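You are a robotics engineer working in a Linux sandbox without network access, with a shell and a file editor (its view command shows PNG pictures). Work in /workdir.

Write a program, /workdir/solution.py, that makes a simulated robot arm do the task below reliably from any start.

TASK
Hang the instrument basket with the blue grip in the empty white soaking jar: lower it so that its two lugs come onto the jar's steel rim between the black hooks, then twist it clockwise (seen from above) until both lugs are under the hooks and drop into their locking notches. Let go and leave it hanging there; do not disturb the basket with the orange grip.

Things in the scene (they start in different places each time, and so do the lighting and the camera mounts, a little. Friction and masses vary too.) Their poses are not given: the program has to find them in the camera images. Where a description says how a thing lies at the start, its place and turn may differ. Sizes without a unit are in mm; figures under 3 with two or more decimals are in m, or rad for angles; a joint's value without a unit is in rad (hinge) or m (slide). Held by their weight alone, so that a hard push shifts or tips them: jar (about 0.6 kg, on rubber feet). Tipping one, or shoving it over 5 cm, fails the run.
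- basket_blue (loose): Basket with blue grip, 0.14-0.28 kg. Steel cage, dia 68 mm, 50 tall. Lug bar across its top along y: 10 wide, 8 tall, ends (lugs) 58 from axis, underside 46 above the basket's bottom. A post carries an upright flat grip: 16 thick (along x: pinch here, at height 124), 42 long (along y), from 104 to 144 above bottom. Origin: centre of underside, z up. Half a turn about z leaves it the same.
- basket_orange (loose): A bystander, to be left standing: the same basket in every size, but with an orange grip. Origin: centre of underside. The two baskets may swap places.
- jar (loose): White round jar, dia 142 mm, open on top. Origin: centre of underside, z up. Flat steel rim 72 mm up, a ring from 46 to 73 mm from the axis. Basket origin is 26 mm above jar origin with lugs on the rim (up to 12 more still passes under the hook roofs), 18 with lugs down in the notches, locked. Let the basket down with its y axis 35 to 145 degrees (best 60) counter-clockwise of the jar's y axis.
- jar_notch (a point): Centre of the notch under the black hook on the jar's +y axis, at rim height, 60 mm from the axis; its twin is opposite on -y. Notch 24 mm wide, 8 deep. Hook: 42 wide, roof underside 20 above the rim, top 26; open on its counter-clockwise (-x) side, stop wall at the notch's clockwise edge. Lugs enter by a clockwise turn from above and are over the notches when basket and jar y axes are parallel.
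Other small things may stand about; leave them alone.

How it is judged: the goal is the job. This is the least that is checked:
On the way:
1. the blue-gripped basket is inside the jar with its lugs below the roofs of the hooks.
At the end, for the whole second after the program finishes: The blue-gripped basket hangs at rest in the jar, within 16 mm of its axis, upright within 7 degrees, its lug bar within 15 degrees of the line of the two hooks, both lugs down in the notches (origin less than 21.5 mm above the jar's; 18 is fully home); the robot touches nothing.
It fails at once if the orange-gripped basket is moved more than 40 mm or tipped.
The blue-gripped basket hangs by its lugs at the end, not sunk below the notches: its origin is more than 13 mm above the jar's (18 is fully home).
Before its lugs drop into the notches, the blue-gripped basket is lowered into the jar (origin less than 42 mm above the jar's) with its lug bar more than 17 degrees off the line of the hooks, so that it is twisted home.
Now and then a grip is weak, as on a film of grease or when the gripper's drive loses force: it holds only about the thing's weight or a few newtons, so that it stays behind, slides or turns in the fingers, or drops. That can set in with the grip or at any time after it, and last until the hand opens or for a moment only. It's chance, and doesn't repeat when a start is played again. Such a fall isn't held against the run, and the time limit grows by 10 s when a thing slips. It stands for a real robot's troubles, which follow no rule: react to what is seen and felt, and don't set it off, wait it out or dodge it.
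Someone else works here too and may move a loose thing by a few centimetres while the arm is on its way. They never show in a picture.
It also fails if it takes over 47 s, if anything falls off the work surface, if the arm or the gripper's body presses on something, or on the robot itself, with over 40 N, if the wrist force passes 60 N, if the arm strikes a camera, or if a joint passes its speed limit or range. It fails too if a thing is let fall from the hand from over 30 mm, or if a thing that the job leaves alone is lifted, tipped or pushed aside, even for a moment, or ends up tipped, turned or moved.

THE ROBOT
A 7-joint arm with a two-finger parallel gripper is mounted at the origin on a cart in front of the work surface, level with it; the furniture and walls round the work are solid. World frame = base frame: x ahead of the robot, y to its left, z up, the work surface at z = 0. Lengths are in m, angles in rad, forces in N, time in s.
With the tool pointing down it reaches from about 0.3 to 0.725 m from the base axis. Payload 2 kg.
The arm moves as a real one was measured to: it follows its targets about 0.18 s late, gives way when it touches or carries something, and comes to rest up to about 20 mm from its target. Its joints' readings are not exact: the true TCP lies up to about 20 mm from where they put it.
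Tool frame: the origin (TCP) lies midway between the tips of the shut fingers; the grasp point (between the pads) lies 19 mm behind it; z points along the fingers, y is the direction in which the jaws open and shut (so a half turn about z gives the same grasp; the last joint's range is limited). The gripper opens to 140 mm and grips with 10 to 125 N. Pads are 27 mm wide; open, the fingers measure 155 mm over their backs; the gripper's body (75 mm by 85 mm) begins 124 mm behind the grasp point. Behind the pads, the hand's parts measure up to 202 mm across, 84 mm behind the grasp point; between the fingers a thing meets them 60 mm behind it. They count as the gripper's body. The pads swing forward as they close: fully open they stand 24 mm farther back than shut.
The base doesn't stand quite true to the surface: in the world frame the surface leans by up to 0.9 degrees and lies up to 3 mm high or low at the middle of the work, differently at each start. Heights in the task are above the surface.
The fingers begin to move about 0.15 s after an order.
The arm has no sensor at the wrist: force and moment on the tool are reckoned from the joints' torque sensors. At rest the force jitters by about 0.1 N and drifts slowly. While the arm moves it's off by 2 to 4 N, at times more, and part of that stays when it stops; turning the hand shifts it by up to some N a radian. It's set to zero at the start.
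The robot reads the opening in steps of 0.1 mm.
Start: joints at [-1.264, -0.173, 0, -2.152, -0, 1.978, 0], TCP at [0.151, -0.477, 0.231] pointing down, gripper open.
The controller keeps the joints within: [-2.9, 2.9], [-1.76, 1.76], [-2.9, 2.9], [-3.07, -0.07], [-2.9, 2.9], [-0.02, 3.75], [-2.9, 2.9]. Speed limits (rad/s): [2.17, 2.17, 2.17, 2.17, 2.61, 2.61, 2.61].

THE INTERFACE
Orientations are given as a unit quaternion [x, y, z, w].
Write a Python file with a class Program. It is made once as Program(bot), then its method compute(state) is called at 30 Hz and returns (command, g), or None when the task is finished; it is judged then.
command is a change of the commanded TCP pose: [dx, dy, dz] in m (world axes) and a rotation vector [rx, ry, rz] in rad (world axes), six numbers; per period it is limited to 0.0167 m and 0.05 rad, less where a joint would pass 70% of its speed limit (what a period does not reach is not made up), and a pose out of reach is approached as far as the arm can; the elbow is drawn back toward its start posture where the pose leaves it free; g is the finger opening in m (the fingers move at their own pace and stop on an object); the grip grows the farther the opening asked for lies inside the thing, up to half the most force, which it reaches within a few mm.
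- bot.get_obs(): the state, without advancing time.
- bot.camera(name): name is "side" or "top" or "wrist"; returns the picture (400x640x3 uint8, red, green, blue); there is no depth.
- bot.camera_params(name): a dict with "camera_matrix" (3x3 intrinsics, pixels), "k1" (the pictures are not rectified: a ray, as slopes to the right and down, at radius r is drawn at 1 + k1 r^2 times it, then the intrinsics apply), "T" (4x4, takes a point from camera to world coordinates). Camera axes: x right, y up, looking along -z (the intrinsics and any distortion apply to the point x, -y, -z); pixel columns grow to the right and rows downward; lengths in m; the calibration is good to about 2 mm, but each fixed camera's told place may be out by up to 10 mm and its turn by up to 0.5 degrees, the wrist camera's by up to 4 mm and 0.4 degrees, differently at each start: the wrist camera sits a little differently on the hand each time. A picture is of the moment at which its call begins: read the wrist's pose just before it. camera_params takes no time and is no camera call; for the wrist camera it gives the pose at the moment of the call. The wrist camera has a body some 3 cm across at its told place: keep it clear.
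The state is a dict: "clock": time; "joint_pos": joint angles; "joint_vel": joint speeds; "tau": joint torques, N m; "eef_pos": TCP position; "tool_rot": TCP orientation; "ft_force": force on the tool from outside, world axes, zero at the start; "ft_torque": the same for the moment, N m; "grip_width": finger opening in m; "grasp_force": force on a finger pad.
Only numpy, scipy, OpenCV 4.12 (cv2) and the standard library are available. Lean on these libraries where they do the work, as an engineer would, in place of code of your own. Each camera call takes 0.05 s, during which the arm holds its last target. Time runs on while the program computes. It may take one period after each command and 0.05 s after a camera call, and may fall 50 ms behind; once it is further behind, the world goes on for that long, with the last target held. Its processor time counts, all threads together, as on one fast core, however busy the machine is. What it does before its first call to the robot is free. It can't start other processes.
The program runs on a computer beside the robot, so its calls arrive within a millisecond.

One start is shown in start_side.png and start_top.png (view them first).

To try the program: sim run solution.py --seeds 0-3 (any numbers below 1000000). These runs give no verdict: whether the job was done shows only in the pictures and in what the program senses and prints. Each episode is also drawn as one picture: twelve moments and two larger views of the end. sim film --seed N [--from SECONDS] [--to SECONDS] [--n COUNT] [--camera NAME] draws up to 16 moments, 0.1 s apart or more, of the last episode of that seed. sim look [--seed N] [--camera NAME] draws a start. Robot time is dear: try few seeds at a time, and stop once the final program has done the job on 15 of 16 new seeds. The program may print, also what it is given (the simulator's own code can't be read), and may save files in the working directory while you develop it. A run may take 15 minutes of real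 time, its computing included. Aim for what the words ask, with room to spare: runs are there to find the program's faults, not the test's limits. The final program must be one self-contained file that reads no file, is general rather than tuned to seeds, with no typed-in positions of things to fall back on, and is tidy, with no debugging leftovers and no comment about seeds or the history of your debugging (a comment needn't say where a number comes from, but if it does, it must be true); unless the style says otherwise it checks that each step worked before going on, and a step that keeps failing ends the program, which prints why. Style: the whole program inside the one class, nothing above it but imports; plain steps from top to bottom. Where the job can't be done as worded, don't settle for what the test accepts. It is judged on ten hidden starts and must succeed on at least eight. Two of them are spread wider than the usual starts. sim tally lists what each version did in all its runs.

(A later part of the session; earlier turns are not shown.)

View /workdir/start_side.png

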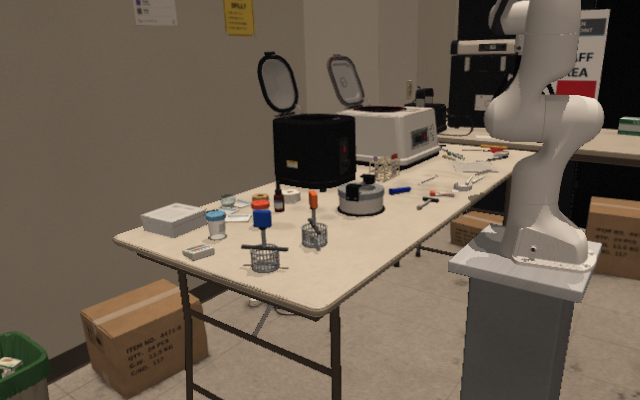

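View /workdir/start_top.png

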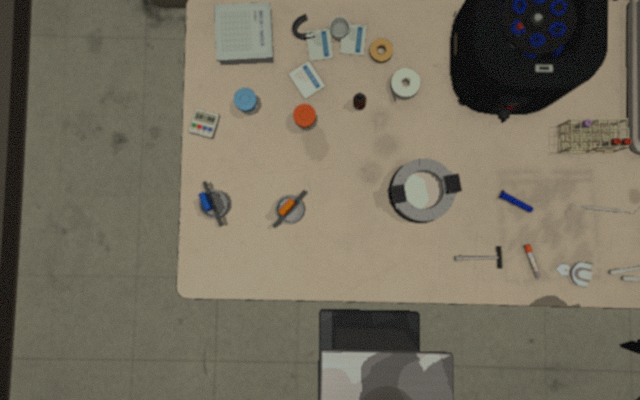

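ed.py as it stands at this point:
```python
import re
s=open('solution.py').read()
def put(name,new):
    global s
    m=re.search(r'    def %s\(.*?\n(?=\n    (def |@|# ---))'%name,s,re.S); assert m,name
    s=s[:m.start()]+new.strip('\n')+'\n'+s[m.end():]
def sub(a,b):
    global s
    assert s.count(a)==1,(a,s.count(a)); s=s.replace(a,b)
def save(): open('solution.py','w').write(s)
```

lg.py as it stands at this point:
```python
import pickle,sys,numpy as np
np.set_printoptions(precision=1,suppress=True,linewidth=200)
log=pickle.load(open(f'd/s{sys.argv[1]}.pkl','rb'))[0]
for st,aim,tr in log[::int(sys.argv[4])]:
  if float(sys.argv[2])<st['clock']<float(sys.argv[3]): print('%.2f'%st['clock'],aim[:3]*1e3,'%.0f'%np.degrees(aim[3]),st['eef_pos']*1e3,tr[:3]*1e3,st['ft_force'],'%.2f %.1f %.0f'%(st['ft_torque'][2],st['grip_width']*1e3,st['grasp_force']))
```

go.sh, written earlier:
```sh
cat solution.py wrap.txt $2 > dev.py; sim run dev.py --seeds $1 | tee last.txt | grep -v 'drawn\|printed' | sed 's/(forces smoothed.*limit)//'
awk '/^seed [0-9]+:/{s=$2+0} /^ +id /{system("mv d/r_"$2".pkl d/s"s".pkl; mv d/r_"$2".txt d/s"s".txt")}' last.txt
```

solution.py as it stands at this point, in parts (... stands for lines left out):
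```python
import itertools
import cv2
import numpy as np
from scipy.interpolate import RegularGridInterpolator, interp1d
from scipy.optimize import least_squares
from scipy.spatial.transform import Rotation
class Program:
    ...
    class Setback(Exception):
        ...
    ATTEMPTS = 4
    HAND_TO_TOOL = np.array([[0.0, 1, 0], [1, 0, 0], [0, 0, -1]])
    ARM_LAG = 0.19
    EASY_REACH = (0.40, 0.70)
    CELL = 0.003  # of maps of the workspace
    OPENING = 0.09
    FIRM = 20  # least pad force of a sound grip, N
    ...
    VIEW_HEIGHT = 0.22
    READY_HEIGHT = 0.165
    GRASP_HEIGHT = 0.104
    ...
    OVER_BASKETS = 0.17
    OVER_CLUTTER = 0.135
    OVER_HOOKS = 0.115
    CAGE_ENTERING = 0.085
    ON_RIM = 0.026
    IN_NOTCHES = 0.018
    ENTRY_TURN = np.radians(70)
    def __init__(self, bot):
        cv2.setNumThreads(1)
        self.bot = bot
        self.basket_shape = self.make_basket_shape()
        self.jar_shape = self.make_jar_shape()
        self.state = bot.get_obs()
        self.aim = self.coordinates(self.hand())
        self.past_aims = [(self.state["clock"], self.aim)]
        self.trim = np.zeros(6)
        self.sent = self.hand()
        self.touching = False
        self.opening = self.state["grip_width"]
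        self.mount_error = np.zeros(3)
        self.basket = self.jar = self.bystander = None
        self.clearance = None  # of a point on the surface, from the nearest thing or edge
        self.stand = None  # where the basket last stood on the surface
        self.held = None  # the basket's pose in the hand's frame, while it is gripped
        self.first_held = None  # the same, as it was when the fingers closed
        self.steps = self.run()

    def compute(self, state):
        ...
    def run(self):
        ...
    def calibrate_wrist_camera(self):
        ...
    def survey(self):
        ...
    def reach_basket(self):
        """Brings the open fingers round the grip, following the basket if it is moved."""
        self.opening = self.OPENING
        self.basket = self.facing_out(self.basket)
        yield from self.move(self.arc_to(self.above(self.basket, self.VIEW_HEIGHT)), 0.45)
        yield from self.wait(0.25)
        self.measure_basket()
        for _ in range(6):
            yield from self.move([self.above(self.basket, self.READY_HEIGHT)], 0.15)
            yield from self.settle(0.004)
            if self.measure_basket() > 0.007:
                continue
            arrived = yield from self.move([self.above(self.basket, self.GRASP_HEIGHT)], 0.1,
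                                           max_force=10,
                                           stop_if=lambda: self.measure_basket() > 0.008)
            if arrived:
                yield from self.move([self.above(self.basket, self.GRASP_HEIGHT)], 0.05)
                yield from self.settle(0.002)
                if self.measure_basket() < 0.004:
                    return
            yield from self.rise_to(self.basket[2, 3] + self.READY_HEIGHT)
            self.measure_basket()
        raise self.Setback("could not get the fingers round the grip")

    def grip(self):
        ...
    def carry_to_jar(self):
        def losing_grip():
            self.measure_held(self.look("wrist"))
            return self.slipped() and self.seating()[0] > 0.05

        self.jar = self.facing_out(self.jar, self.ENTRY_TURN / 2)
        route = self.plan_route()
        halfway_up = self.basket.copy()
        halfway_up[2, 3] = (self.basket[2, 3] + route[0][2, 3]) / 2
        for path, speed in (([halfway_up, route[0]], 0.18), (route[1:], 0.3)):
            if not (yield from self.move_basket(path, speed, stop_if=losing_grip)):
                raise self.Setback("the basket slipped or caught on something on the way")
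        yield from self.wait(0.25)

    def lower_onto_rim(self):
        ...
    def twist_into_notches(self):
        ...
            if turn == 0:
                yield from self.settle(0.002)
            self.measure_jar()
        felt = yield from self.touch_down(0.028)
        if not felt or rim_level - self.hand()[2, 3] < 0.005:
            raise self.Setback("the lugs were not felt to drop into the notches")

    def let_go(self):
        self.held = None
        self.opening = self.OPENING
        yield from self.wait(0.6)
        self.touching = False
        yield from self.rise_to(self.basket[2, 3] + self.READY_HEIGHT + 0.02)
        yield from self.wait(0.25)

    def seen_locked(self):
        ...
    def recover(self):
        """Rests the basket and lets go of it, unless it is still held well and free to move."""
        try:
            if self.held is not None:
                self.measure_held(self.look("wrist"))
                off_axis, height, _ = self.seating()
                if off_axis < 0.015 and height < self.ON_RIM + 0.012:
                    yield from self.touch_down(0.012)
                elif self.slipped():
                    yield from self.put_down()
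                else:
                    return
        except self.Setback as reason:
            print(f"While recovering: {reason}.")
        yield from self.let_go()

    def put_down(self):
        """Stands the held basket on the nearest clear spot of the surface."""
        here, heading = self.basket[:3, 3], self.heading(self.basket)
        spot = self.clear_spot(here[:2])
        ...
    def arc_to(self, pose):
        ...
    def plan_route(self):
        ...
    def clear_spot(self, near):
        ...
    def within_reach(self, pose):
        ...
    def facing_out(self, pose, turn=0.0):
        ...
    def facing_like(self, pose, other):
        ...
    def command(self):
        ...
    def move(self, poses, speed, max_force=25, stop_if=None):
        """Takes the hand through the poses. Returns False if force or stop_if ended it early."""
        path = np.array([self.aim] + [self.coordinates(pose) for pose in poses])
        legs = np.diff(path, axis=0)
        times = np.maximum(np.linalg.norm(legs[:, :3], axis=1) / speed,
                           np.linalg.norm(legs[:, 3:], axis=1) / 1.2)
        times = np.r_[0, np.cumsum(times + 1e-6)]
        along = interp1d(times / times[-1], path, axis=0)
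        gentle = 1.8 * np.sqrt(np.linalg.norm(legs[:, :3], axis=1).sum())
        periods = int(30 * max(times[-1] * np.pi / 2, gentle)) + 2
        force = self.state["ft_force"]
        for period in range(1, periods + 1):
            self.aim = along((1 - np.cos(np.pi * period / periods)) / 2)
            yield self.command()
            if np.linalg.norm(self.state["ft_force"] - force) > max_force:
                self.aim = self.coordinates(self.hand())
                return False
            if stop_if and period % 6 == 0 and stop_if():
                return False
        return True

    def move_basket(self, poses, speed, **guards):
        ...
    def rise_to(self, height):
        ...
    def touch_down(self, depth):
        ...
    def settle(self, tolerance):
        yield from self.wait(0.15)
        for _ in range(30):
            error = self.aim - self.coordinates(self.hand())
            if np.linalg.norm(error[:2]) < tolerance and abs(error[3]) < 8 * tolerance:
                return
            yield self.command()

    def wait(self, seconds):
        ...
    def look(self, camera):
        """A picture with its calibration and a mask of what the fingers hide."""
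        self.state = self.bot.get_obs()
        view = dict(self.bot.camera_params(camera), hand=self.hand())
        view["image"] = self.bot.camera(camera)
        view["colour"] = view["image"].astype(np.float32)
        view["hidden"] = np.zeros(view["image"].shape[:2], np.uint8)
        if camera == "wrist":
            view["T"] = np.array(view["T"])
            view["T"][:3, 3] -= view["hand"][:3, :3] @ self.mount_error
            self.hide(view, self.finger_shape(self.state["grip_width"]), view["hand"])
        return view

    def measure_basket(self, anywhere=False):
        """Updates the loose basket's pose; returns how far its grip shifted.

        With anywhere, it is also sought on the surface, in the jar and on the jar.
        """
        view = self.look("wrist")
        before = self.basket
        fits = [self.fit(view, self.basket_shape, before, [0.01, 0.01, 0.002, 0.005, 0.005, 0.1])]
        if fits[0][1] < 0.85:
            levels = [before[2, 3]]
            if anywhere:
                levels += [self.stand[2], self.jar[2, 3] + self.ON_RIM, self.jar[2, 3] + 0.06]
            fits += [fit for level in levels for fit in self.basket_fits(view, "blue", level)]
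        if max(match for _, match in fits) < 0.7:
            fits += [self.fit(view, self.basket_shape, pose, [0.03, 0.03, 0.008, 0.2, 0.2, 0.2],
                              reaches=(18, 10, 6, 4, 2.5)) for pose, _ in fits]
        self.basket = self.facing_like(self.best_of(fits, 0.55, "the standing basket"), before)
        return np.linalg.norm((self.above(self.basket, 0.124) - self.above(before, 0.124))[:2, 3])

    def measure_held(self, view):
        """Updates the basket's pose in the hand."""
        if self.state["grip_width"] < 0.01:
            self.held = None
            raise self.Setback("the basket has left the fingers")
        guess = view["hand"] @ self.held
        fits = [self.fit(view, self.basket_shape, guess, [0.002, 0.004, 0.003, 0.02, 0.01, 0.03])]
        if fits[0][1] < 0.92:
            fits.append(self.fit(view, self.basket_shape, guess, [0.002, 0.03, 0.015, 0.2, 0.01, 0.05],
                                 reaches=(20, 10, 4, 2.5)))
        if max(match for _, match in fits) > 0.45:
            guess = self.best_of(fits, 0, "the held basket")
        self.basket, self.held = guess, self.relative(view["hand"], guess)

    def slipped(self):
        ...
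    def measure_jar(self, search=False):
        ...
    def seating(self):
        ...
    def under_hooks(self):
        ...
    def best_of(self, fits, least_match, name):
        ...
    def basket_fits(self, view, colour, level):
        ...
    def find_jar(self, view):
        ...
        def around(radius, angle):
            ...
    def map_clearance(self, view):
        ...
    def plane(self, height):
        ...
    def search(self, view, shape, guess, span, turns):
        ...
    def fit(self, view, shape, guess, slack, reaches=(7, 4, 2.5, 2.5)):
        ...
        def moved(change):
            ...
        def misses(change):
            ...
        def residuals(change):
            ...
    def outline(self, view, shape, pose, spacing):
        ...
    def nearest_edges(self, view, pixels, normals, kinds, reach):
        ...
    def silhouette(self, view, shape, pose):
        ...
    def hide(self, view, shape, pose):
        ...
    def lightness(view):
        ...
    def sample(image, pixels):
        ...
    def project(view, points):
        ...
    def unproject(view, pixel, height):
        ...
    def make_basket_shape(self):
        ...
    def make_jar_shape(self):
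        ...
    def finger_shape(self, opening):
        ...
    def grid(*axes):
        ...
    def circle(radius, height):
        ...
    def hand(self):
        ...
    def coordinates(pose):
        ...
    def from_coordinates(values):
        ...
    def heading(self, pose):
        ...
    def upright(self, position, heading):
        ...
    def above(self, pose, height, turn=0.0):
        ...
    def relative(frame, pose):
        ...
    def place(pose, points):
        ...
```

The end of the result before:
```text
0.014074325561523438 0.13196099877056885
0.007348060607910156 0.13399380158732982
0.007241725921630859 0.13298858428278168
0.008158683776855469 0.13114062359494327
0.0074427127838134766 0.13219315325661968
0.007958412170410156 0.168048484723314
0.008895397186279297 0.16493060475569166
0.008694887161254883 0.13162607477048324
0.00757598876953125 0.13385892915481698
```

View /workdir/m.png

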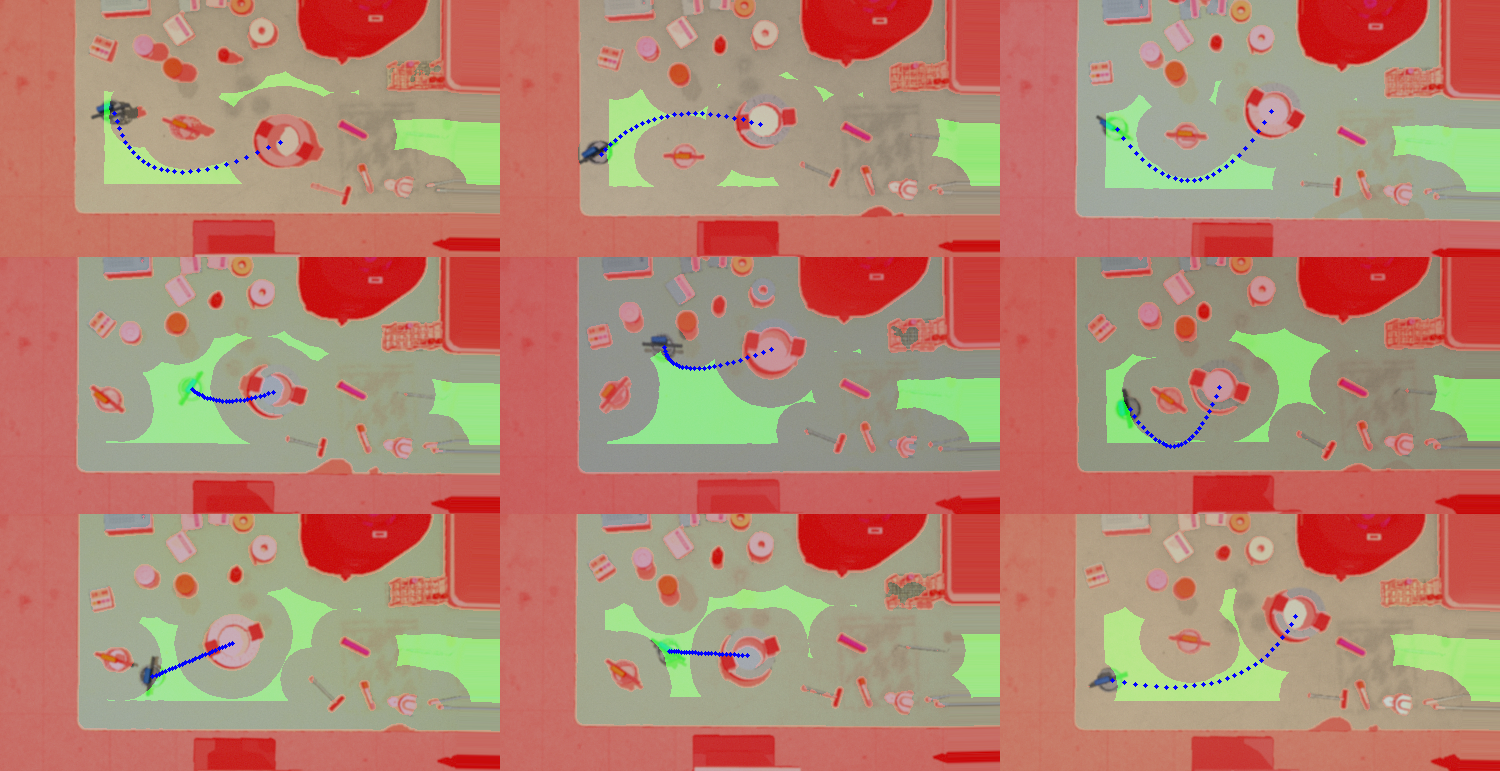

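```bash
cd /workdir; python3 - <<'E'
from ed import *
sub('''    def let_go(self):
        self.held = None
''','''    def let_go(self):
        if self.held is not None:
            self.basket, self.held = self.hand() @ self.held, None
''')
sub('''            print(f"While recovering: {reason}.")
        yield from self.let_go()
''','''            print(f"While recovering: {reason}.")
        yield from self.let_go()
        back = self.basket[:2, 3] - self.aim[:2]
        if np.linalg.norm(back) > 0.04:  # it fell somewhere after it was last seen
            yield from self.move([self.upright([*self.aim[:2] + back / 2, self.aim[2]], self.aim[3])], 0.2)
            yield from self.wait(0.25)
''')
save()
E
bash go.sh 20-27
```

```text
seed 20: ran (21.95 s, 0.62 s of it while the program computed)
  peaks : {'wrist_N': 7.1, 'joint_speed': 0.42}; upsets: ['basket_blue was moved 26 mm at 2.4 s']
    Done: the basket hangs in the notches.
    id 319560 seat 3.4 21.4 0.2 t 20.4
seed 21: ran (30.93 s, 0.78 s of it while the program computed)
  peaks : {'wrist_N': 14.35, 'joint_speed': 0.4}
    Attempt 1: the basket slipped or caught on something on the way.
    While recovering: the basket has left the fingers.
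    Done: the basket hangs in the notches.
    id 557671 seat 1.0 21.2 -0.1 t 29.3
seed 22: ran (22.48 s, 0.48 s of it while the program computed)
  peaks : {'wrist_N': 5.81, 'joint_speed': 0.42}
    Done: the basket hangs in the notches.
    id 462605 seat 3.5 17.4 0.2 t 21.0
seed 23: ran (24.89 s, 0.66 s of it while the program computed)
  peaks : {'wrist_N': 4.77, 'joint_speed': 0.41}; upsets: ['basket_blue was moved 27 mm at 3.2 s']
    Done: the basket hangs in the notches.
    id 132644 seat 3.2 17.8 0.9 t 23.3
seed 24: ran (23.5 s, 0.65 s of it while the program computed)
  peaks : {'wrist_N': 6.4, 'joint_speed': 0.43}; upsets: ['basket_blue was moved 35 mm at 3.0 s']
    Done: the basket hangs in the notches.
    id 216133 seat 3.2 16.0 -0.0 t 21.8
seed 25: ran (23.54 s, 0.68 s of it while the program computed)
  peaks : {'wrist_N': 6.8, 'joint_speed': 0.42}
    Done: the basket hangs in the notches.
    id 346120 seat 2.4 22.7 1.6 t 21.9
seed 26: ran (23.74 s, 0.51 s of it while the program computed)
  peaks : {'wrist_N': 6.1, 'joint_speed': 0.42}
    Done: the basket hangs in the notches.
    id 166398 seat 3.1 19.6 1.0 t 22.2
seed 27: ran (25.25 s, 0.57 s of it while the program computed)
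  peaks : {'wrist_N': 6.53, 'joint_speed': 0.41}; upsets: ['basket_blue was moved 32 mm at 3.3 s']
    Done: the basket hangs in the notches.
    id 143858 seat 1.8 17.2 0.6 t 23.7
8 run
```

```bash
cd /workdir; sed -n '/> grip/,$p' d/s21.txt | head -60; grep -A8 'seed 21:' last.txt; grep -B8 -A8 '< twist' d/s25.txt; cp $(grep 'seed 21 drawn' last.txt | awk '{print $NF}') m.png
```

View /workdir/m.png

```text
6.70 > grip
7.45 seat 222.4 7.9 -13.0
7.45   fit 10 blue 0.93 565.8 147.9 1.6 48.9 -1.1 0.4 | rel 0.1 4.4 14.2 90.2 -1.1 0.4 w 14.2 gf 62
7.45 < grip 563.8 147.0 111.4 48.7 -0.6 -0.7
7.45 seat 222.6 2.0 -12.6
7.45 > carry_to_jar
7.70   fit 11 blue 0.89 565.4 147.6 0.8 48.9 -1.4 0.8 | rel 0.2 4.8 13.4 90.2 -1.6 0.5 w 15.2 gf 27
7.70   fit 11 blue 0.91 565.3 147.5 0.6 48.9 -1.5 0.8 | rel 0.1 4.9 13.2 90.2 -1.8 0.4 w 15.2 gf 27
7.95   fit 12 blue 0.95 565.5 148.0 0.5 48.9 -1.6 1.0 | rel 0.0 4.8 10.9 90.3 -2.1 0.5 w 15.3 gf 26
8.20   fit 13 blue 0.64 573.5 151.1 19.2 48.9 -1.2 -0.5 | rel -0.1 6.6 6.4 90.3 -1.6 0.4 w 14.6 gf 24
8.20   fit 13 blue 0.95 569.3 145.8 -0.5 48.7 -2.1 0.3 | rel -0.3 1.9 -13.3 90.1 -2.8 0.4 w 14.6 gf 24
8.20 seat 219.9 -0.1 -12.8
8.20 > recover
8.25   fit 14 blue 0.93 569.9 146.0 0.5 48.7 -1.6 -0.2 | rel -0.2 1.1 -19.3 90.1 -2.0 0.4 w 14.2 gf 27
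8.25 seat 220.0 0.9 -12.8
8.25 > put_down
8.67 > let_go
10.02 < let_go 576.9 146.2 182.0 48.5 1.5 -3.0
10.02 < recover 576.9 146.2 182.0 48.5 1.5 -3.0
10.02   fit 16 blue 0.83 570.7 144.6 0.4 48.4 -1.4 -0.2 | rel -7.4 -6.4 -57.3 -270.2 -4.0 0.1 w 90.0 gf 0
10.02   fit 16 blue 0.92 570.5 145.0 1.0 48.6 -1.2 -0.3 | rel -7.3 -6.6 -56.7 -270.0 -3.8 0.3 w 90.0 gf 0
10.02   fit 16 blue 0.93 570.5 145.0 1.1 48.6 -1.2 -0.2 | rel -7.3 -6.7 -56.6 -269.9 -3.8 0.3 w 90.0 gf 0
10.02   fit 16 blue 0.95 570.4 145.0 1.4 48.6 -1.1 -0.2 | rel -7.3 -6.7 -56.2 -269.9 -3.8 0.3 w 90.0 gf 0
10.02   fit 16 blue 0.95 570.3 144.8 2.2 48.6 -1.1 -0.2 | rel -7.3 -6.9 -55.4 -269.9 -3.8 0.3 w 90.0 gf 0
10.02 seat 218.9 1.8 -12.9
10.02 > reach_basket
10.83   fit 17 blue 0.96 570.8 143.0 1.9 48.7 -1.2 -0.2 | rel 8.6 -7.4 -101.8 88.7 -1.9 -0.6 w 90.0 gf 0
11.72   fit 18 blue 0.95 570.6 144.1 2.0 48.6 -1.4 -0.3 | rel 0.9 4.8 -40.5 89.7 0.6 -1.6 w 90.0 gf 0
11.97   fit 19 blue 0.93 570.3 144.3 2.1 48.6 -1.3 -0.3 | rel 0.3 2.2 -38.1 89.9 0.5 -1.2 w 90.0 gf 0
12.22   fit 20 blue 0.96 570.3 144.3 2.2 48.7 -1.4 -0.3 | rel -0.8 0.5 -34.9 90.0 0.2 -0.9 w 90.0 gf 0
12.47   fit 21 blue 0.94 570.4 144.8 2.0 48.5 -1.3 -0.4 | rel -1.6 0.4 -18.0 89.9 0.3 -0.7 w 90.0 gf 0
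12.72   fit 22 blue 0.95 570.1 145.5 1.9 48.6 -1.3 -0.4 | rel -1.8 0.9 4.8 90.1 0.3 -0.5 w 90.0 gf 0
12.97   fit 23 blue 0.91 570.1 145.8 1.9 48.5 -1.4 -0.4 | rel -1.6 1.2 20.6 89.9 0.3 -0.5 w 90.0 gf 0
13.28   fit 24 blue 0.88 569.9 145.7 2.5 48.4 -1.5 -0.3 | rel -0.9 0.2 24.5 89.9 0.2 -0.4 w 90.0 gf 0
13.28 < reach_basket 569.7 147.5 102.0 48.5 -1.3 0.1
13.28 > grip
14.03 seat 219.7 2.9 -13.1
14.03   fit 25 blue 0.96 569.1 145.6 1.1 48.6 -1.7 0.5 | rel -0.1 0.2 22.2 90.2 -0.6 0.3 w 14.6 gf 62
14.03 < grip 570.3 148.4 102.9 48.5 -1.4 -0.1
14.03 seat 219.7 1.5 -12.9
14.03 > carry_to_jar
14.28   fit 26 blue 0.96 569.1 145.5 1.3 48.6 -1.7 0.6 | rel -0.0 0.1 22.2 90.2 -0.6 0.3 w 14.6 gf 62
14.53   fit 27 blue 0.95 573.5 146.7 9.4 48.6 -1.5 -0.2 | rel -0.0 0.1 22.2 90.1 -0.6 0.3 w 14.6 gf 62
14.78   fit 28 blue 0.97 575.5 146.7 37.5 48.5 -1.5 -0.7 | rel -0.0 0.2 22.2 90.0 -0.6 0.3 w 14.6 gf 62
15.03   fit 29 blue 0.95 576.4 145.3 74.4 48.3 -1.6 -0.9 | rel -0.0 0.2 22.3 90.0 -0.6 0.3 w 14.6 gf 62
15.28   fit 30 blue 0.97 578.1 141.1 108.0 47.8 -1.6 -1.4 | rel 0.0 0.0 22.7 90.0 -0.5 0.3 w 14.6 gf 62
15.53   fit 31 blue 0.94 576.3 140.3 132.7 47.4 -1.3 -1.4 | rel 0.0 0.2 22.3 90.0 -0.6 0.3 w 14.6 gf 62
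15.78   fit 32 blue 0.93 573.5 142.5 141.9 47.5 -0.9 -1.3 | rel 0.0 0.1 22.3 90.0 -0.6 0.3 w 14.6 gf 62
16.03   fit 33 blue 0.97 572.3 141.0 141.5 46.8 -0.7 -1.1 | rel -0.1 0.2 22.2 90.1 -0.6 0.3 w 14.6 gf 62
16.28   fit 34 blue 0.94 573.5 132.1 142.2 41.5 -0.5 -1.0 | rel 0.1 -0.1 23.2 90.0 -0.5 0.4 w 14.6 gf 62
16.53   fit 35 blue 0.96 574.6 116.7 140.5 32.7 -0.4 -0.8 | rel 0.2 -0.2 23.6 90.0 -0.4 0.4 w 14.6 gf 62
16.78   fit 36 blue 0.94 575.5 93.9 136.6 21.4 -0.6 -0.4 | rel 0.1 0.0 22.6 90.0 -0.5 0.3 w 14.6 gf 62
17.03   fit 37 blue 0.94 578.2 66.5 137.4 8.6 -0.6 -0.4 | rel 0.2 -0.1 23.2 89.9 -0.5 0.3 w 14.6 gf 62
17.28   fit 38 blue 0.94 581.1 36.0 136.4 -4.8 -0.5 -0.3 | rel 0.2 0.2 22.0 89.9 -0.6 0.4 w 14.6 gf 62
17.53   fit 39 blue 0.98 582.4 3.8 136.7 -17.5 -0.7 -0.4 | rel -0.1 0.1 22.2 90.0 -0.6 0.3 w 14.6 gf 62
17.78   fit 40 blue 0.99 584.4 -26.6 136.6 -28.6 -0.4 -0.4 | rel -0.1 0.6 21.2 90.3 -0.9 0.4 w 14.6 gf 62
18.03   fit 41 blue 0.90 592.4 -53.3 137.8 -37.7 -0.7 -0.7 | rel 0.1 0.3 21.8 90.2 -0.7 0.4 w 14.6 gf 62
18.03   fit 41 blue 0.90 592.4 -53.3 137.9 -37.7 -0.7 -0.7 | rel 0.1 0.2 21.9 90.2 -0.6 0.4 w 14.6 gf 62
18.28   fit 42 blue 0.97 601.9 -69.7 136.9 -43.9 -0.7 -0.5 | rel 0.0 0.3 22.0 90.2 -0.7 0.4 w 14.6 gf 62
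18.67 < carry_to_jar 609.8 -74.7 237.9 -47.6 -1.3 -0.4
seed 21: ran (30.93 s, 0.78 s of it while the program computed)
  peaks (forces smoothed over 0.04 s; joint_speed as a share of its limit): {'wrist_N': 14.35, 'joint_speed': 0.4}
  printed:
    Attempt 1: the basket slipped or caught on something on the way.
    While recovering: the basket has left the fingers.
    Done: the basket hangs in the notches.
    id 557671 seat 1.0 21.2 -0.1 t 29.3
seed 22: ran (22.48 s, 0.48 s of it while the program computed)
  peaks (forces smoothed over 0.04 s; joint_speed as a share of its limit): {'wrist_N': 5.81, 'joint_speed': 0.42}
18.45   fit 32 blue 0.70 581.6 -129.5 22.5 -99.4 0.3 0.2 | rel -0.3 -0.8 21.0 -269.7 -0.9 -0.5 w 14.5 gf 62
18.45   fit 32 blue 0.59 577.8 -150.5 45.2 -100.0 -13.1 2.6 | rel -0.1 -8.6 40.4 -270.0 12.8 -0.6 w 14.5 gf 62
18.45   fit 32 jar 0.88 586.3 -132.0 3.1 -99.5 -0.3 0.3 | rel -4.0 -1.3 -122.4 -269.8 -0.3 -0.5 w 14.5 gf 62
19.03   fit 33 blue 0.69 585.0 -130.5 23.1 -99.4 0.0 0.2 | rel -0.3 -1.0 21.4 -269.6 -0.6 -0.6 w 14.5 gf 61
19.03   fit 33 blue 0.56 581.3 -150.5 43.8 -100.0 -12.6 2.4 | rel -0.1 -8.0 39.1 -269.9 12.2 -0.6 w 14.5 gf 61
19.03   fit 33 jar 0.93 586.4 -132.0 3.1 -99.6 -0.3 0.2 | rel -0.5 -1.3 -122.5 -269.7 -0.3 -0.5 w 14.5 gf 61
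19.03 > touch_down
20.22 < touch_down 588.1 -132.5 124.8 -99.8 -0.7 -0.4
20.22 < twist_into_notches 588.1 -132.5 124.8 -99.8 -0.7 -0.4
20.22 > let_go
21.85 < let_go 591.4 -132.8 209.1 -99.6 -0.9 -1.5
21.85   fit 34 blue 0.75 589.1 -132.3 22.3 -98.5 -0.4 0.0 | rel 4.4 -1.6 -62.7 91.2 -0.3 -1.6 w 90.0 gf 0
21.85   fit 34 blue 0.79 588.8 -135.2 25.8 81.6 -2.1 0.2 | rel 4.3 -2.4 -59.3 -88.7 1.4 -1.5 w 90.0 gf 0
21.85   fit 34 blue 0.25 549.7 -238.1 24.0 76.4 0.2 -0.5 | rel 26.2 110.6 -61.6 -93.9 -0.9 -1.2 w 90.0 gf 0
21.85   fit 34 blue 0.79 588.7 -135.3 25.5 81.6 -2.1 0.2 | rel 4.4 -2.3 -59.6 -88.7 1.5 -1.5 w 90.0 gf 0
21.85   fit 34 blue 0.15 544.4 -247.2 8.4 73.6 -0.2 -0.4 | rel 30.4 119.6 -77.2 -96.7 -0.6 -1.2 w 90.0 gf 0
21.85   fit 34 blue 0.79 588.8 -135.2 25.9 81.7 -2.1 0.2 | rel 4.3 -2.5 -59.1 -88.7 1.4 -1.5 w 90.0 gf 0
```

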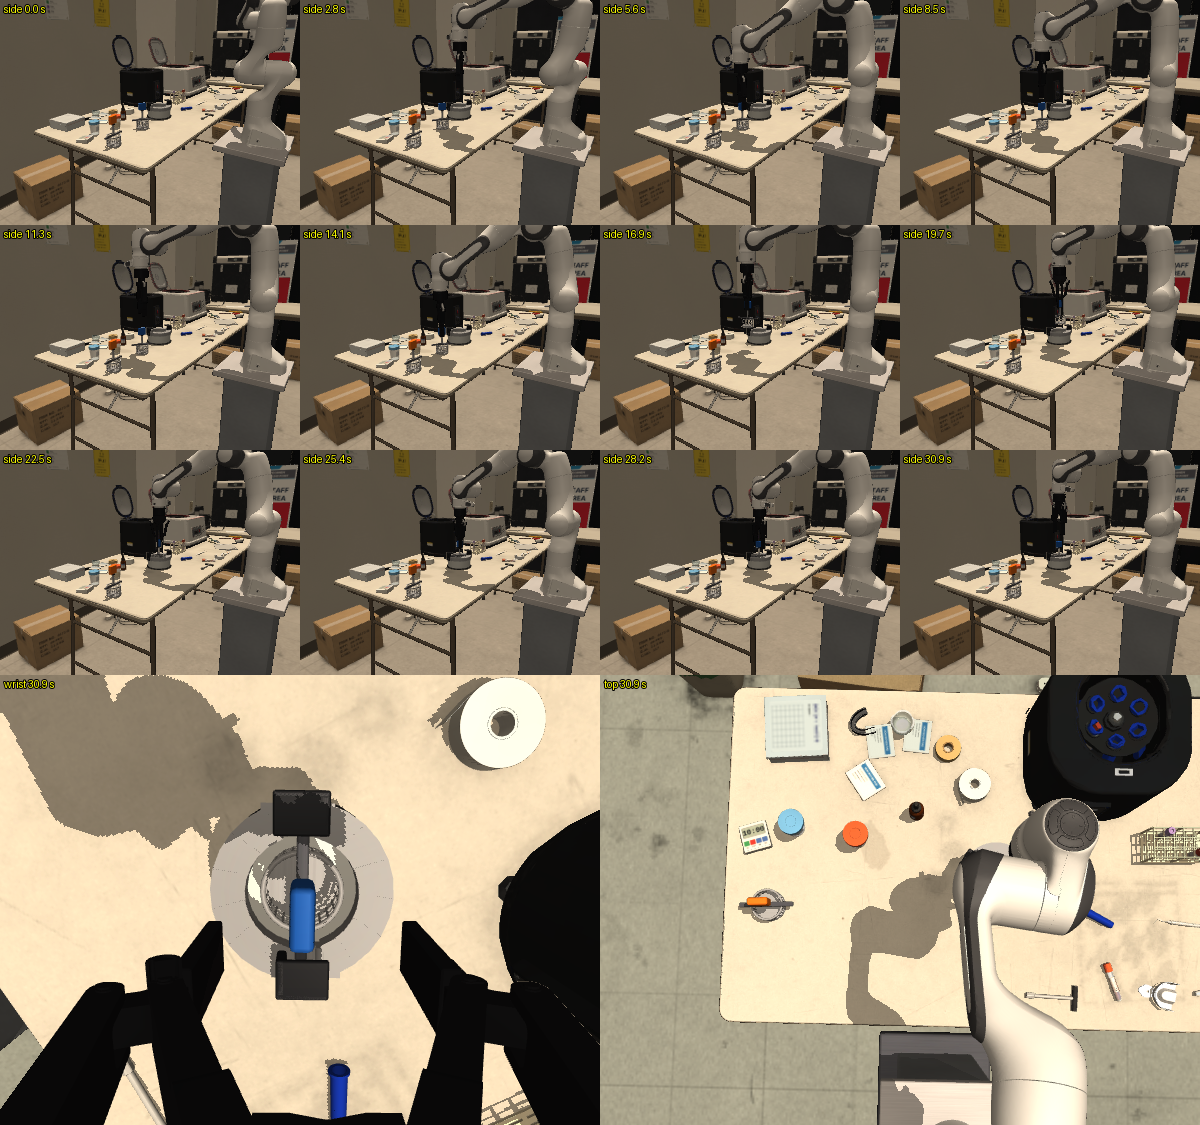

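```bash
cd /workdir; python3 - <<'E'
from ed import *
sub("FIRM = 20 ","FIRM = 40 ")
sub("        if fits[0][1] < 0.92:\n","        if fits[0][1] < 0.92 and not self.under_hooks():\n")
sub("        if fits[0][1] < 0.85:\n","        good = 0.62 if self.under_hooks() else 0.85  # the hooks hide the lugs\n        if fits[0][1] < good:\n")
sub("        if max(match for _, match in fits) < 0.7:\n","        if max(match for _, match in fits) < min(good, 0.7):\n")
sub("""            if np.linalg.norm(error[:2]) < tolerance and abs(error[3]) < 8 * tolerance:
""","""            if max(np.linalg.norm(error[:2]), abs(error[2]) / 1.5, abs(error[3]) / 8) < tolerance:
""")
sub("""        def losing_grip():
            self.measure_held(self.look("wrist"))
""","""        def losing_grip():
            if self.picture_due():
                self.measure_held(self.look("wrist"))
""")
sub("""                                           max_force=10,
                                           stop_if=lambda: self.measure_basket() > 0.008)
""","""                                           max_force=10, stop_if=basket_moved)
""")
sub('''following the basket if it is moved."""
''','''following the basket if it is moved."""
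        def basket_moved():
            return self.picture_due() and self.measure_basket() > 0.008

''')
sub("stop_if and period % 6 == 0 and stop_if()","stop_if and stop_if()")
sub("""        self.state = self.bot.get_obs()
        view =""","""        self.state = self.bot.get_obs()
        self.last_look = self.state["clock"]
        view =""")
sub("        self.mount_error = np.zeros(3)\n","        self.mount_error = np.zeros(3)\n        self.last_look = self.state[\"clock\"]\n")
sub("    def measure_basket(","""    def picture_due(self):
        return self.state["clock"] - self.last_look > 0.24

    def measure_basket(""")
save()
E
cat > inj.txt <<'E'

Base2=Program
class Program(Base2):
    MODES={319560:'drop_carry',462605:'drop_jar',216133:'weak_rim',346120:'weak_carry',166398:'weak_twist'}
    t0=None; over=False
    def compute(s,st):
        r=super().compute(st)
        if r is None or s.over: return r
        m=s.MODES[s.id]
        if s.t0 is None and s.held is not None:
            o,h,t=Base.seating(s)
            if {'drop_carry':h>.12 and np.linalg.norm(s.basket[:2,3]-s.stand[:2])>.03,'weak_carry':h>.12 and np.linalg.norm(s.basket[:2,3]-s.stand[:2])>.06,'drop_jar':o<.01 and h<.125,'weak_rim':o<.01 and h<.05,'weak_twist':o<.01 and h<.04 and t<.7}[m]:
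                s.t0=st['clock']; print('inject',m,round(s.t0,2))
        if s.t0 is not None:
            if r[1]>.05 or (m[0]=='d' and st['clock']>s.t0+.5): s.over=True; return r
            return r[0],(.0175 if m[0]=='d' else .0157)
        return r
E
for i in 20 22 24 25 26; do bash go.sh $i inj.txt; grep drawn last.txt; done
```

```text
seed 20: stopped at 42.79 s: the program stopped with an error, or used up its computing time (42.79 s, 0.49 s of it while the program computed)
  peaks : {'wrist_N': 6.5, 'joint_speed': 0.43}; upsets: ['basket_blue was moved 26 mm at 2.4 s']
    Traceback (most recent call last):
      File "/workdir/dev.py", line 786, in compute
        r=super().compute(st)
      File "/workdir/dev.py", line 778, in compute
        pickle.dump((s.log,s.views,s.fits),open('d/r_%d.pkl'%s.id,'wb')); open('d/r_%d.txt'%s.id,'w').write('\n'.join(s.txt)+'\n'); return None
        ~~~~~~~~~~~^^^^^^^^^^^^^^^^^^^^^^^^^^^^^^^^^^^^^^^^^^^^^^^^^^^^^
    OSError: [Errno 27] File too large
    inject drop_carry 9.65
    Attempt 1: the basket slipped or caught on something on the way.
    Attempt 2: the basket slipped or caught on something on the way.
    Done: the basket hangs in the notches.
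    id 319560 seat 3.9 19.7 0.5 t 42.6
1 run
seed 20 drawn, picture: /workdir/pics/film_25_20.png
seed 22: ran (33.23 s, 0.42 s of it while the program computed)
  peaks : {'wrist_N': 5.49, 'joint_speed': 0.41}
    Attempt 1: the basket slipped or caught on something on the way.
    inject drop_jar 22.28
    Done: the basket hangs in the notches.
    id 462605 seat 2.2 19.6 0.5 t 31.7
1 run
seed 22 drawn, picture: /workdir/pics/film_26_22.png
seed 24: ran (36.09 s, 0.61 s of it while the program computed)
  peaks : {'wrist_N': 7.2, 'joint_speed': 0.43}; upsets: ['basket_blue was moved 35 mm at 2.9 s']
    Attempt 1: the basket slipped or caught on something on the way.
    inject weak_rim 26.16
    Done: the basket hangs in the notches.
    id 216133 seat 2.5 16.8 0.2 t 34.5
1 run
seed 24 drawn, picture: /workdir/pics/film_27_24.png
seed 25: ran (38.05 s, 0.52 s of it while the program computed)
  peaks : {'wrist_N': 5.57, 'joint_speed': 0.42}
    inject weak_carry 10.26
    Attempt 1: the basket slipped or caught on something on the way.
    Done: the basket hangs in the notches.
    id 346120 seat 2.9 18.9 0.4 t 36.5
1 run
seed 25 drawn, picture: /workdir/pics/film_28_25.png
seed 26: ran (26.22 s, 0.49 s of it while the program computed)
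  peaks : {'wrist_N': 8.02, 'joint_speed': 0.42}
    inject weak_twist 19.07
    Done: the basket hangs in the notches.
    id 166398 seat 1.2 19.1 0.3 t 24.7
1 run
seed 26 drawn, picture: /workdir/pics/film_29_26.png
mv: cannot stat 'd/r_319560.txt': No such file or directory
```

```bash
cd /workdir; for i in 22 24 25; do echo == $i; grep -B9 -A16 '> recover' d/s$i.txt; done; python3 lg.py 22 22.2 23.2 2; python3 lg.py 24 26 33 12; grep '[<>]' d/s25.txt
```

```text
== 22
7.76   fit 10 blue 0.94 555.5 220.3 -1.2 31.5 -1.4 -0.5 | rel -0.2 -1.0 18.6 -269.6 -0.3 0.4 w 14.4 gf 62
7.76 < grip 555.8 223.0 104.2 31.1 -1.5 -0.9
7.76 seat 295.2 -0.5 -68.8
7.76 > carry_to_jar
8.01   fit 11 blue 0.99 555.4 220.2 -1.8 31.5 -1.4 -0.3 | rel -0.3 -0.8 18.0 -269.5 -0.5 0.4 w 14.4 gf 62
8.26   fit 12 blue 0.97 556.8 220.6 0.5 31.7 -1.4 -0.5 | rel -0.3 -0.5 17.2 -269.5 -0.6 0.4 w 14.4 gf 61
8.51   fit 13 blue 0.98 557.3 219.9 23.7 31.8 -1.4 -1.0 | rel -0.4 -0.5 17.3 -269.4 -0.6 0.3 w 14.4 gf 61
8.76   fit 14 blue 0.98 556.7 218.9 61.6 31.5 -1.6 -1.4 | rel -0.2 -0.6 17.4 -269.5 -0.6 0.1 w 14.4 gf 63
8.84 seat 294.1 62.4 -68.9
8.84 > recover
8.84   fit 15 blue 0.98 556.1 218.7 73.9 31.4 -1.6 -1.4 | rel -0.3 -0.6 17.3 -269.5 -0.6 0.1 w 15.2 gf 28
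8.84 seat 293.8 74.7 -69.0
8.84 > put_down
9.36   fit 16 blue 0.97 549.2 214.9 75.7 31.2 -0.8 0.2 | rel -0.0 -0.6 15.0 -269.6 -0.9 0.2 w 14.2 gf 65
10.11   fit 17 blue 0.95 555.4 219.2 16.3 31.4 -0.3 0.5 | rel 0.0 -0.4 14.6 -269.6 -1.0 0.3 w 14.2 gf 65
10.11 > touch_down
11.32 < touch_down 556.9 219.5 107.2 31.0 0.0 -0.6
11.32   fit 18 blue 0.97 555.6 218.4 -1.9 31.1 -0.3 0.3 | rel 0.1 -0.6 14.9 90.1 -1.0 0.2 w 14.2 gf 65
11.32 < put_down 556.9 219.5 107.2 31.0 0.0 -0.6
11.32 > let_go
12.97 < let_go 560.8 220.6 185.7 30.9 0.7 -2.4
12.97 < recover 560.8 220.6 185.7 30.9 0.7 -2.4
12.97   fit 19 blue 0.86 557.5 217.1 -1.2 30.5 -1.1 -0.4 | rel -1.8 -6.9 -62.7 -270.4 -2.6 -0.5 w 90.0 gf 0
12.97 seat 293.3 -1.1 -69.2
12.97 seat 292.6 -0.4 -69.8
12.97 > reach_basket
== 24
8.06   fit 9 blue 0.92 455.0 325.7 1.4 -26.3 1.3 -0.8 | rel 0.3 -2.5 17.0 90.0 -1.6 0.0 w 14.4 gf 63
8.06 < grip 456.3 322.2 108.4 -26.3 0.6 -2.3
8.06 seat 458.5 2.7 62.1
8.06 > carry_to_jar
8.31   fit 10 blue 0.91 454.0 324.8 2.1 -26.3 1.1 -1.0 | rel 0.3 -2.9 17.8 89.9 -1.4 -0.0 w 14.9 gf 42
8.31 seat 458.5 2.7 62.1
8.31   fit 10 blue 0.92 454.0 324.8 2.3 -26.3 1.2 -1.1 | rel 0.4 -2.9 18.0 89.9 -1.3 0.1 w 14.9 gf 42
8.56   fit 11 blue 0.92 453.6 324.3 2.5 -26.2 1.0 -1.3 | rel 0.3 -2.9 15.2 90.1 -1.1 0.1 w 14.8 gf 40
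8.64 seat 457.6 2.4 62.1
8.64 > recover
8.64   fit 12 blue 0.97 452.7 322.7 2.6 -26.3 0.8 -1.3 | rel 0.3 -2.7 10.3 90.1 -1.0 -0.1 w 14.8 gf 40
8.64 seat 456.2 2.6 62.0
8.64 > put_down
9.03   fit 13 blue 0.91 454.2 319.8 5.1 -26.3 0.4 -2.3 | rel 0.2 -2.5 -11.0 90.1 -0.4 -0.2 w 13.5 gf 41
9.03 seat 456.2 2.6 62.0
9.03   fit 13 blue 0.92 453.6 320.4 -0.0 -26.4 1.0 -1.2 | rel 0.3 -0.7 -16.2 90.1 -1.7 -0.1 w 13.5 gf 41
9.54   fit 14 blue 0.88 455.9 318.7 5.2 -26.9 -0.3 -2.0 | rel 0.3 -2.1 -5.4 89.7 0.3 -0.2 w 13.7 gf 47
9.54 seat 453.1 5.1 62.0
9.54   fit 14 blue 0.87 455.7 318.8 5.7 -26.9 -0.3 -2.0 | rel 0.3 -2.3 -4.8 89.7 0.3 -0.2 w 13.7 gf 47
9.54 > touch_down
11.26 < touch_down 454.7 322.3 114.4 -26.4 -0.5 -0.3
11.26   fit 15 blue 0.83 454.3 322.4 -8.2 -26.3 0.5 1.3 | rel -0.1 2.5 1.3 90.1 -1.8 0.2 w 14.9 gf 43
11.26 seat 451.8 5.1 61.4
11.26   fit 15 blue 0.86 460.8 319.1 3.1 -26.5 -1.4 -2.9 | rel 0.2 0.0 12.5 89.9 2.7 0.3 w 14.9 gf 43
11.26 < put_down 454.7 322.3 114.4 -26.4 -0.5 -0.3
11.26 > let_go
== 25
9.51   fit 16 blue 0.94 598.8 260.9 140.0 -27.3 0.3 -0.9 | rel -0.2 2.0 17.0 90.2 -1.1 0.1 w 14.4 gf 61
9.76   fit 17 blue 0.91 599.0 256.5 141.2 -27.2 0.2 -0.8 | rel -0.2 1.9 17.3 90.3 -1.1 0.1 w 14.4 gf 61
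9.76 seat 382.1 140.6 71.6
9.76   fit 17 blue 0.91 599.0 256.5 141.2 -27.1 0.1 -0.8 | rel -0.3 1.9 17.3 90.4 -1.1 0.1 w 14.4 gf 61
10.01   fit 18 blue 0.92 601.1 234.7 143.8 -27.4 -0.4 -0.8 | rel -0.3 1.5 19.0 90.2 -0.8 -0.1 w 14.4 gf 61
10.01 seat 377.7 141.8 71.7
10.01   fit 18 blue 0.93 601.2 234.6 144.2 -27.4 -0.4 -0.9 | rel -0.3 1.3 19.4 90.2 -0.7 -0.0 w 14.4 gf 61
10.26   fit 19 blue 0.93 595.2 192.6 143.3 -27.7 -0.7 0.2 | rel -0.3 1.9 17.1 90.0 -1.1 -0.2 w 14.4 gf 61
10.47 seat 313.7 143.9 71.1
10.47 > recover
10.47   fit 20 blue 0.97 586.9 145.5 145.0 -27.8 -0.8 0.9 | rel -0.1 2.0 17.2 90.1 -1.1 -0.1 w 15.3 gf 23
10.47 seat 266.2 145.6 71.0
10.47 > put_down
12.36   fit 21 blue 0.91 594.6 265.6 64.2 -27.4 0.9 1.3 | rel 0.0 2.1 16.7 90.1 -1.2 0.1 w 15.9 gf 16
12.36 seat 266.2 145.6 71.0
12.36   fit 21 blue 0.90 594.6 265.7 64.1 -27.3 1.0 1.3 | rel 0.0 2.2 16.6 90.1 -1.2 0.1 w 15.9 gf 16
13.14   fit 22 blue 0.89 594.0 261.6 21.4 -27.7 0.7 0.7 | rel 0.0 2.2 16.6 90.2 -1.3 0.2 w 15.9 gf 16
13.14 seat 386.4 64.7 71.4
13.14   fit 22 blue 0.90 594.0 261.6 21.4 -27.7 0.7 0.7 | rel -0.0 2.1 16.7 90.2 -1.3 0.2 w 15.9 gf 16
13.14 > touch_down
14.53 < touch_down 596.2 262.8 107.2 -27.9 -0.3 -0.7
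14.53   fit 23 blue 0.91 597.1 261.7 0.4 -27.8 -0.2 0.3 | rel -0.1 1.9 17.2 90.1 -0.9 -0.4 w 15.9 gf 17
14.53 seat 382.4 21.9 71.1
14.53   fit 23 blue 0.93 597.4 261.5 0.3 -27.8 -0.3 0.2 | rel -0.1 1.9 17.1 90.0 -0.8 -0.4 w 15.9 gf 17
14.53 < put_down 596.2 262.8 107.2 -27.9 -0.3 -0.7
14.53 > let_go
22.22 [497.6 -75.9 221.6] -10 [492.3 -75.3 226.8] [ 5.1 -1.9  0.7] [-0.6 -0.2 -2. ] 0.07 14.4 61
22.28 [497.6 -75.9 221.6] -10 [493.9 -76.6 223. ] [ 5.9 -1.9  0.1] [-0.5 -0.2 -2.4] 0.06 14.4 61
22.40 [497.6 -75.9 220.6] -10 [495.5 -77.6 217.9] [ 6.4 -1.7  0.2] [ 0.9  0.  -2.8] -0.07 14.4 61
22.47 [497.6 -75.8 218. ] -10 [496.  -77.7 216.3] [ 6.8 -1.4  0.9] [ 0.4  0.4 -2.8] 0.01 14.4 61
22.53 [497.6 -75.7 213.9] -10 [496.4 -77.5 215.5] [ 7.1 -1.   1.8] [-0.1  0.1 -1.4] 0.03 17.4 3
22.60 [497.6 -75.5 208.9] -10 [496.9 -77.4 215. ] [ 7.3 -0.7  2.8] [-0.4 -0.3 -1. ] -0.03 17.5 2
22.67 [497.5 -75.3 203.5] -10 [497.8 -77.2 214.4] [ 7.4 -0.5  3.4] [ 0.  -0.3 -1.4] -0.06 17.5 2
22.73 [497.5 -75.2 198.5] -10 [498.9 -77.  212.7] [ 7.3 -0.2  3.4] [ 0.4 -0.1 -1.4] -0.04 17.5 2
22.80 [497.5 -75.  194.4] -10 [499.7 -76.8 209.7] [7.  0.  2.9] [-0.6  0.4 -0.6] 0.12 17.5 2
22.87 [497.4 -75.  191.7] -10 [500.1 -76.5 205.4] [6.6 0.3 2.1] [-0.8 -0.9 -0.5] -0.05 17.5 2
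22.93 [497.4 -74.9 190.8] -10 [500.1 -76.3 200.4] [6.1 0.5 1.1] [-0.3 -1.1 -1.2] -0.11 17.5 2
23.00 [497.4 -74.9 190.8] -10 [499.7 -76.1 195.4] [5.6 0.7 0.4] [ 0.5 -0.9 -2.2] -0.21 14.4 61
23.07 [497.4 -74.9 190.8] -10 [499.  -75.9 191.2] [ 5.3  0.9 -0. ] [ 1.1 -0.1 -2.6] -0.14 14.4 61
23.18 [497.4 -74.9 190.1] -10 [497.8 -75.8 187.2] [5.1 1.1 0.2] [-0.1 -1.  -2.9] -0.14 14.4 61
26.16 [ 534.6 -167.7  148.7] -20 [ 533.4 -167.4  145. ] [5.8 2.3 0.6] [-0.5 -0.6 -1.1] 0.13 14.4 61
26.61 [ 534.6 -167.7  141.5] -20 [ 534.6 -167.9  142.4] [6.7 2.3 0.6] [-1.1 -0.5 -1.7] 0.15 15.9 16
27.01 [ 534.6 -167.7  134.3] -20 [ 534.8 -167.7  134.9] [6.5 2.5 0.6] [-0.7 -0.7 -2.6] 0.16 15.9 16
27.41 [ 534.6 -167.7  127.1] -20 [ 535.7 -168.   130.9] [6.  2.6 0.6] [-1.6 -0.4  0.3] 0.15 15.9 16
27.86 [ 534.7 -167.7  129.7] -20 [ 537.6 -168.7  130.7] [4.1 3.2 0.6] [-3.3 -0.3  6.5] 0.21 15.9 17
28.26 [ 535.8 -166.5  129.7] -38 [ 538.3 -166.9  130.8] [0.8 4.  0.6] [-1.4 -0.8  1.4] 0.24 15.9 16
28.66 [ 537.1 -165.2  129.7] -58 [ 539.6 -162.7  130.9] [-2.6  2.   0.6] [-0.3  0.6  0.8] 0.02 15.9 16
29.11 [ 537.7 -164.7  129.7] -70 [ 539.1 -164.4  131. ] [-5.   0.   0.6] [-0.4  0.5  2.4] 0.12 15.9 16
29.51 [ 538.6 -163.9  129.7] -90 [ 537.  -164.5  128.8] [-6.   0.5  0.6] [-0.9  1.2 -2.7] 0.10 15.9 16
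29.91 [ 538.6 -163.8  129.7] -90 [ 534.8 -162.7  124. ] [-2.6 -0.1  0.6] [-1.6  1.9 -3.9] 0.26 15.9 16
30.31 [ 538.6 -163.8  129.7] -90 [ 534.9 -162.2  123.8] [ 1.5 -1.6  0.6] [-1.6  1.6 -3.3] 0.26 15.9 16
30.76 [ 538.6 -163.9  129.7] -90 [ 538.1 -163.3  123.4] [ 4.5 -3.1  0.6] [-2.5  1.3 -2.6] 0.39 15.9 16
31.16 [ 538.7 -164.2  129.7] -90 [ 538.7 -164.1  123.3] [ 4.5 -3.4  0.6] [-1.8  1.1 -3.1] 0.29 15.9 16
31.56 [ 538.7 -164.2  129.7] -90 [ 538.7 -164.2  123.3] [ 4.5 -3.4  0.6] [-1.8  1.  -3.2] 0.29 15.9 16
31.96 [ 538.7 -164.2  129.7] -90 [ 538.7 -164.2  123.3] [ 4.5 -3.5  0.6] [-1.7  1.1 -3.1] 0.29 15.9 16
32.41 [ 538.7 -164.2  122.5] -90 [ 538.6 -164.2  123.1] [ 4.5 -3.5  0.6] [-1.9  1.  -1.1] 0.29 15.9 16
32.81 [ 538.7 -164.2  115.3] -90 [ 538.5 -164.2  122.9] [ 4.6 -3.4  0.6] [-2.2  0.7  2.4] 0.32 15.9 16
0.05 > reach_basket
7.01 < reach_basket 596.9 263.0 108.0 -27.8 -1.2 -0.8
7.01 > grip
7.76 < grip 594.1 262.0 107.5 -27.4 -1.2 -0.7
7.76 > carry_to_jar
10.47 > recover
10.47 > put_down
13.14 > touch_down
14.53 < touch_down 596.2 262.8 107.2 -27.9 -0.3 -0.7
14.53 < put_down 596.2 262.8 107.2 -27.9 -0.3 -0.7
14.53 > let_go
16.18 < let_go 597.9 263.1 187.8 -27.9 0.2 -2.5
16.18 < recover 597.9 263.1 187.8 -27.9 0.2 -2.5
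16.18 > reach_basket
20.07 < reach_basket 598.5 263.3 109.3 -28.3 -0.8 -0.8
20.07 > grip
20.82 < grip 595.5 262.0 108.7 -28.1 -1.0 -0.7
20.82 > carry_to_jar
25.24 < carry_to_jar 564.1 -121.7 248.4 -29.3 -0.9 -0.4
25.24 > lower_onto_rim
28.24 > touch_down
29.73 < touch_down 589.6 -134.0 136.1 -29.6 -0.0 -0.8
29.73 < lower_onto_rim 589.6 -134.0 136.1 -29.6 -0.0 -0.8
29.73 > twist_into_notches
33.91 > touch_down
34.89 < touch_down 587.2 -129.2 128.7 -99.7 -0.7 0.1
34.89 < twist_into_notches 587.2 -129.2 128.7 -99.7 -0.7 0.1
34.89 > let_go
36.49 < let_go 592.9 -129.9 209.1 -99.6 -1.1 -1.3
```

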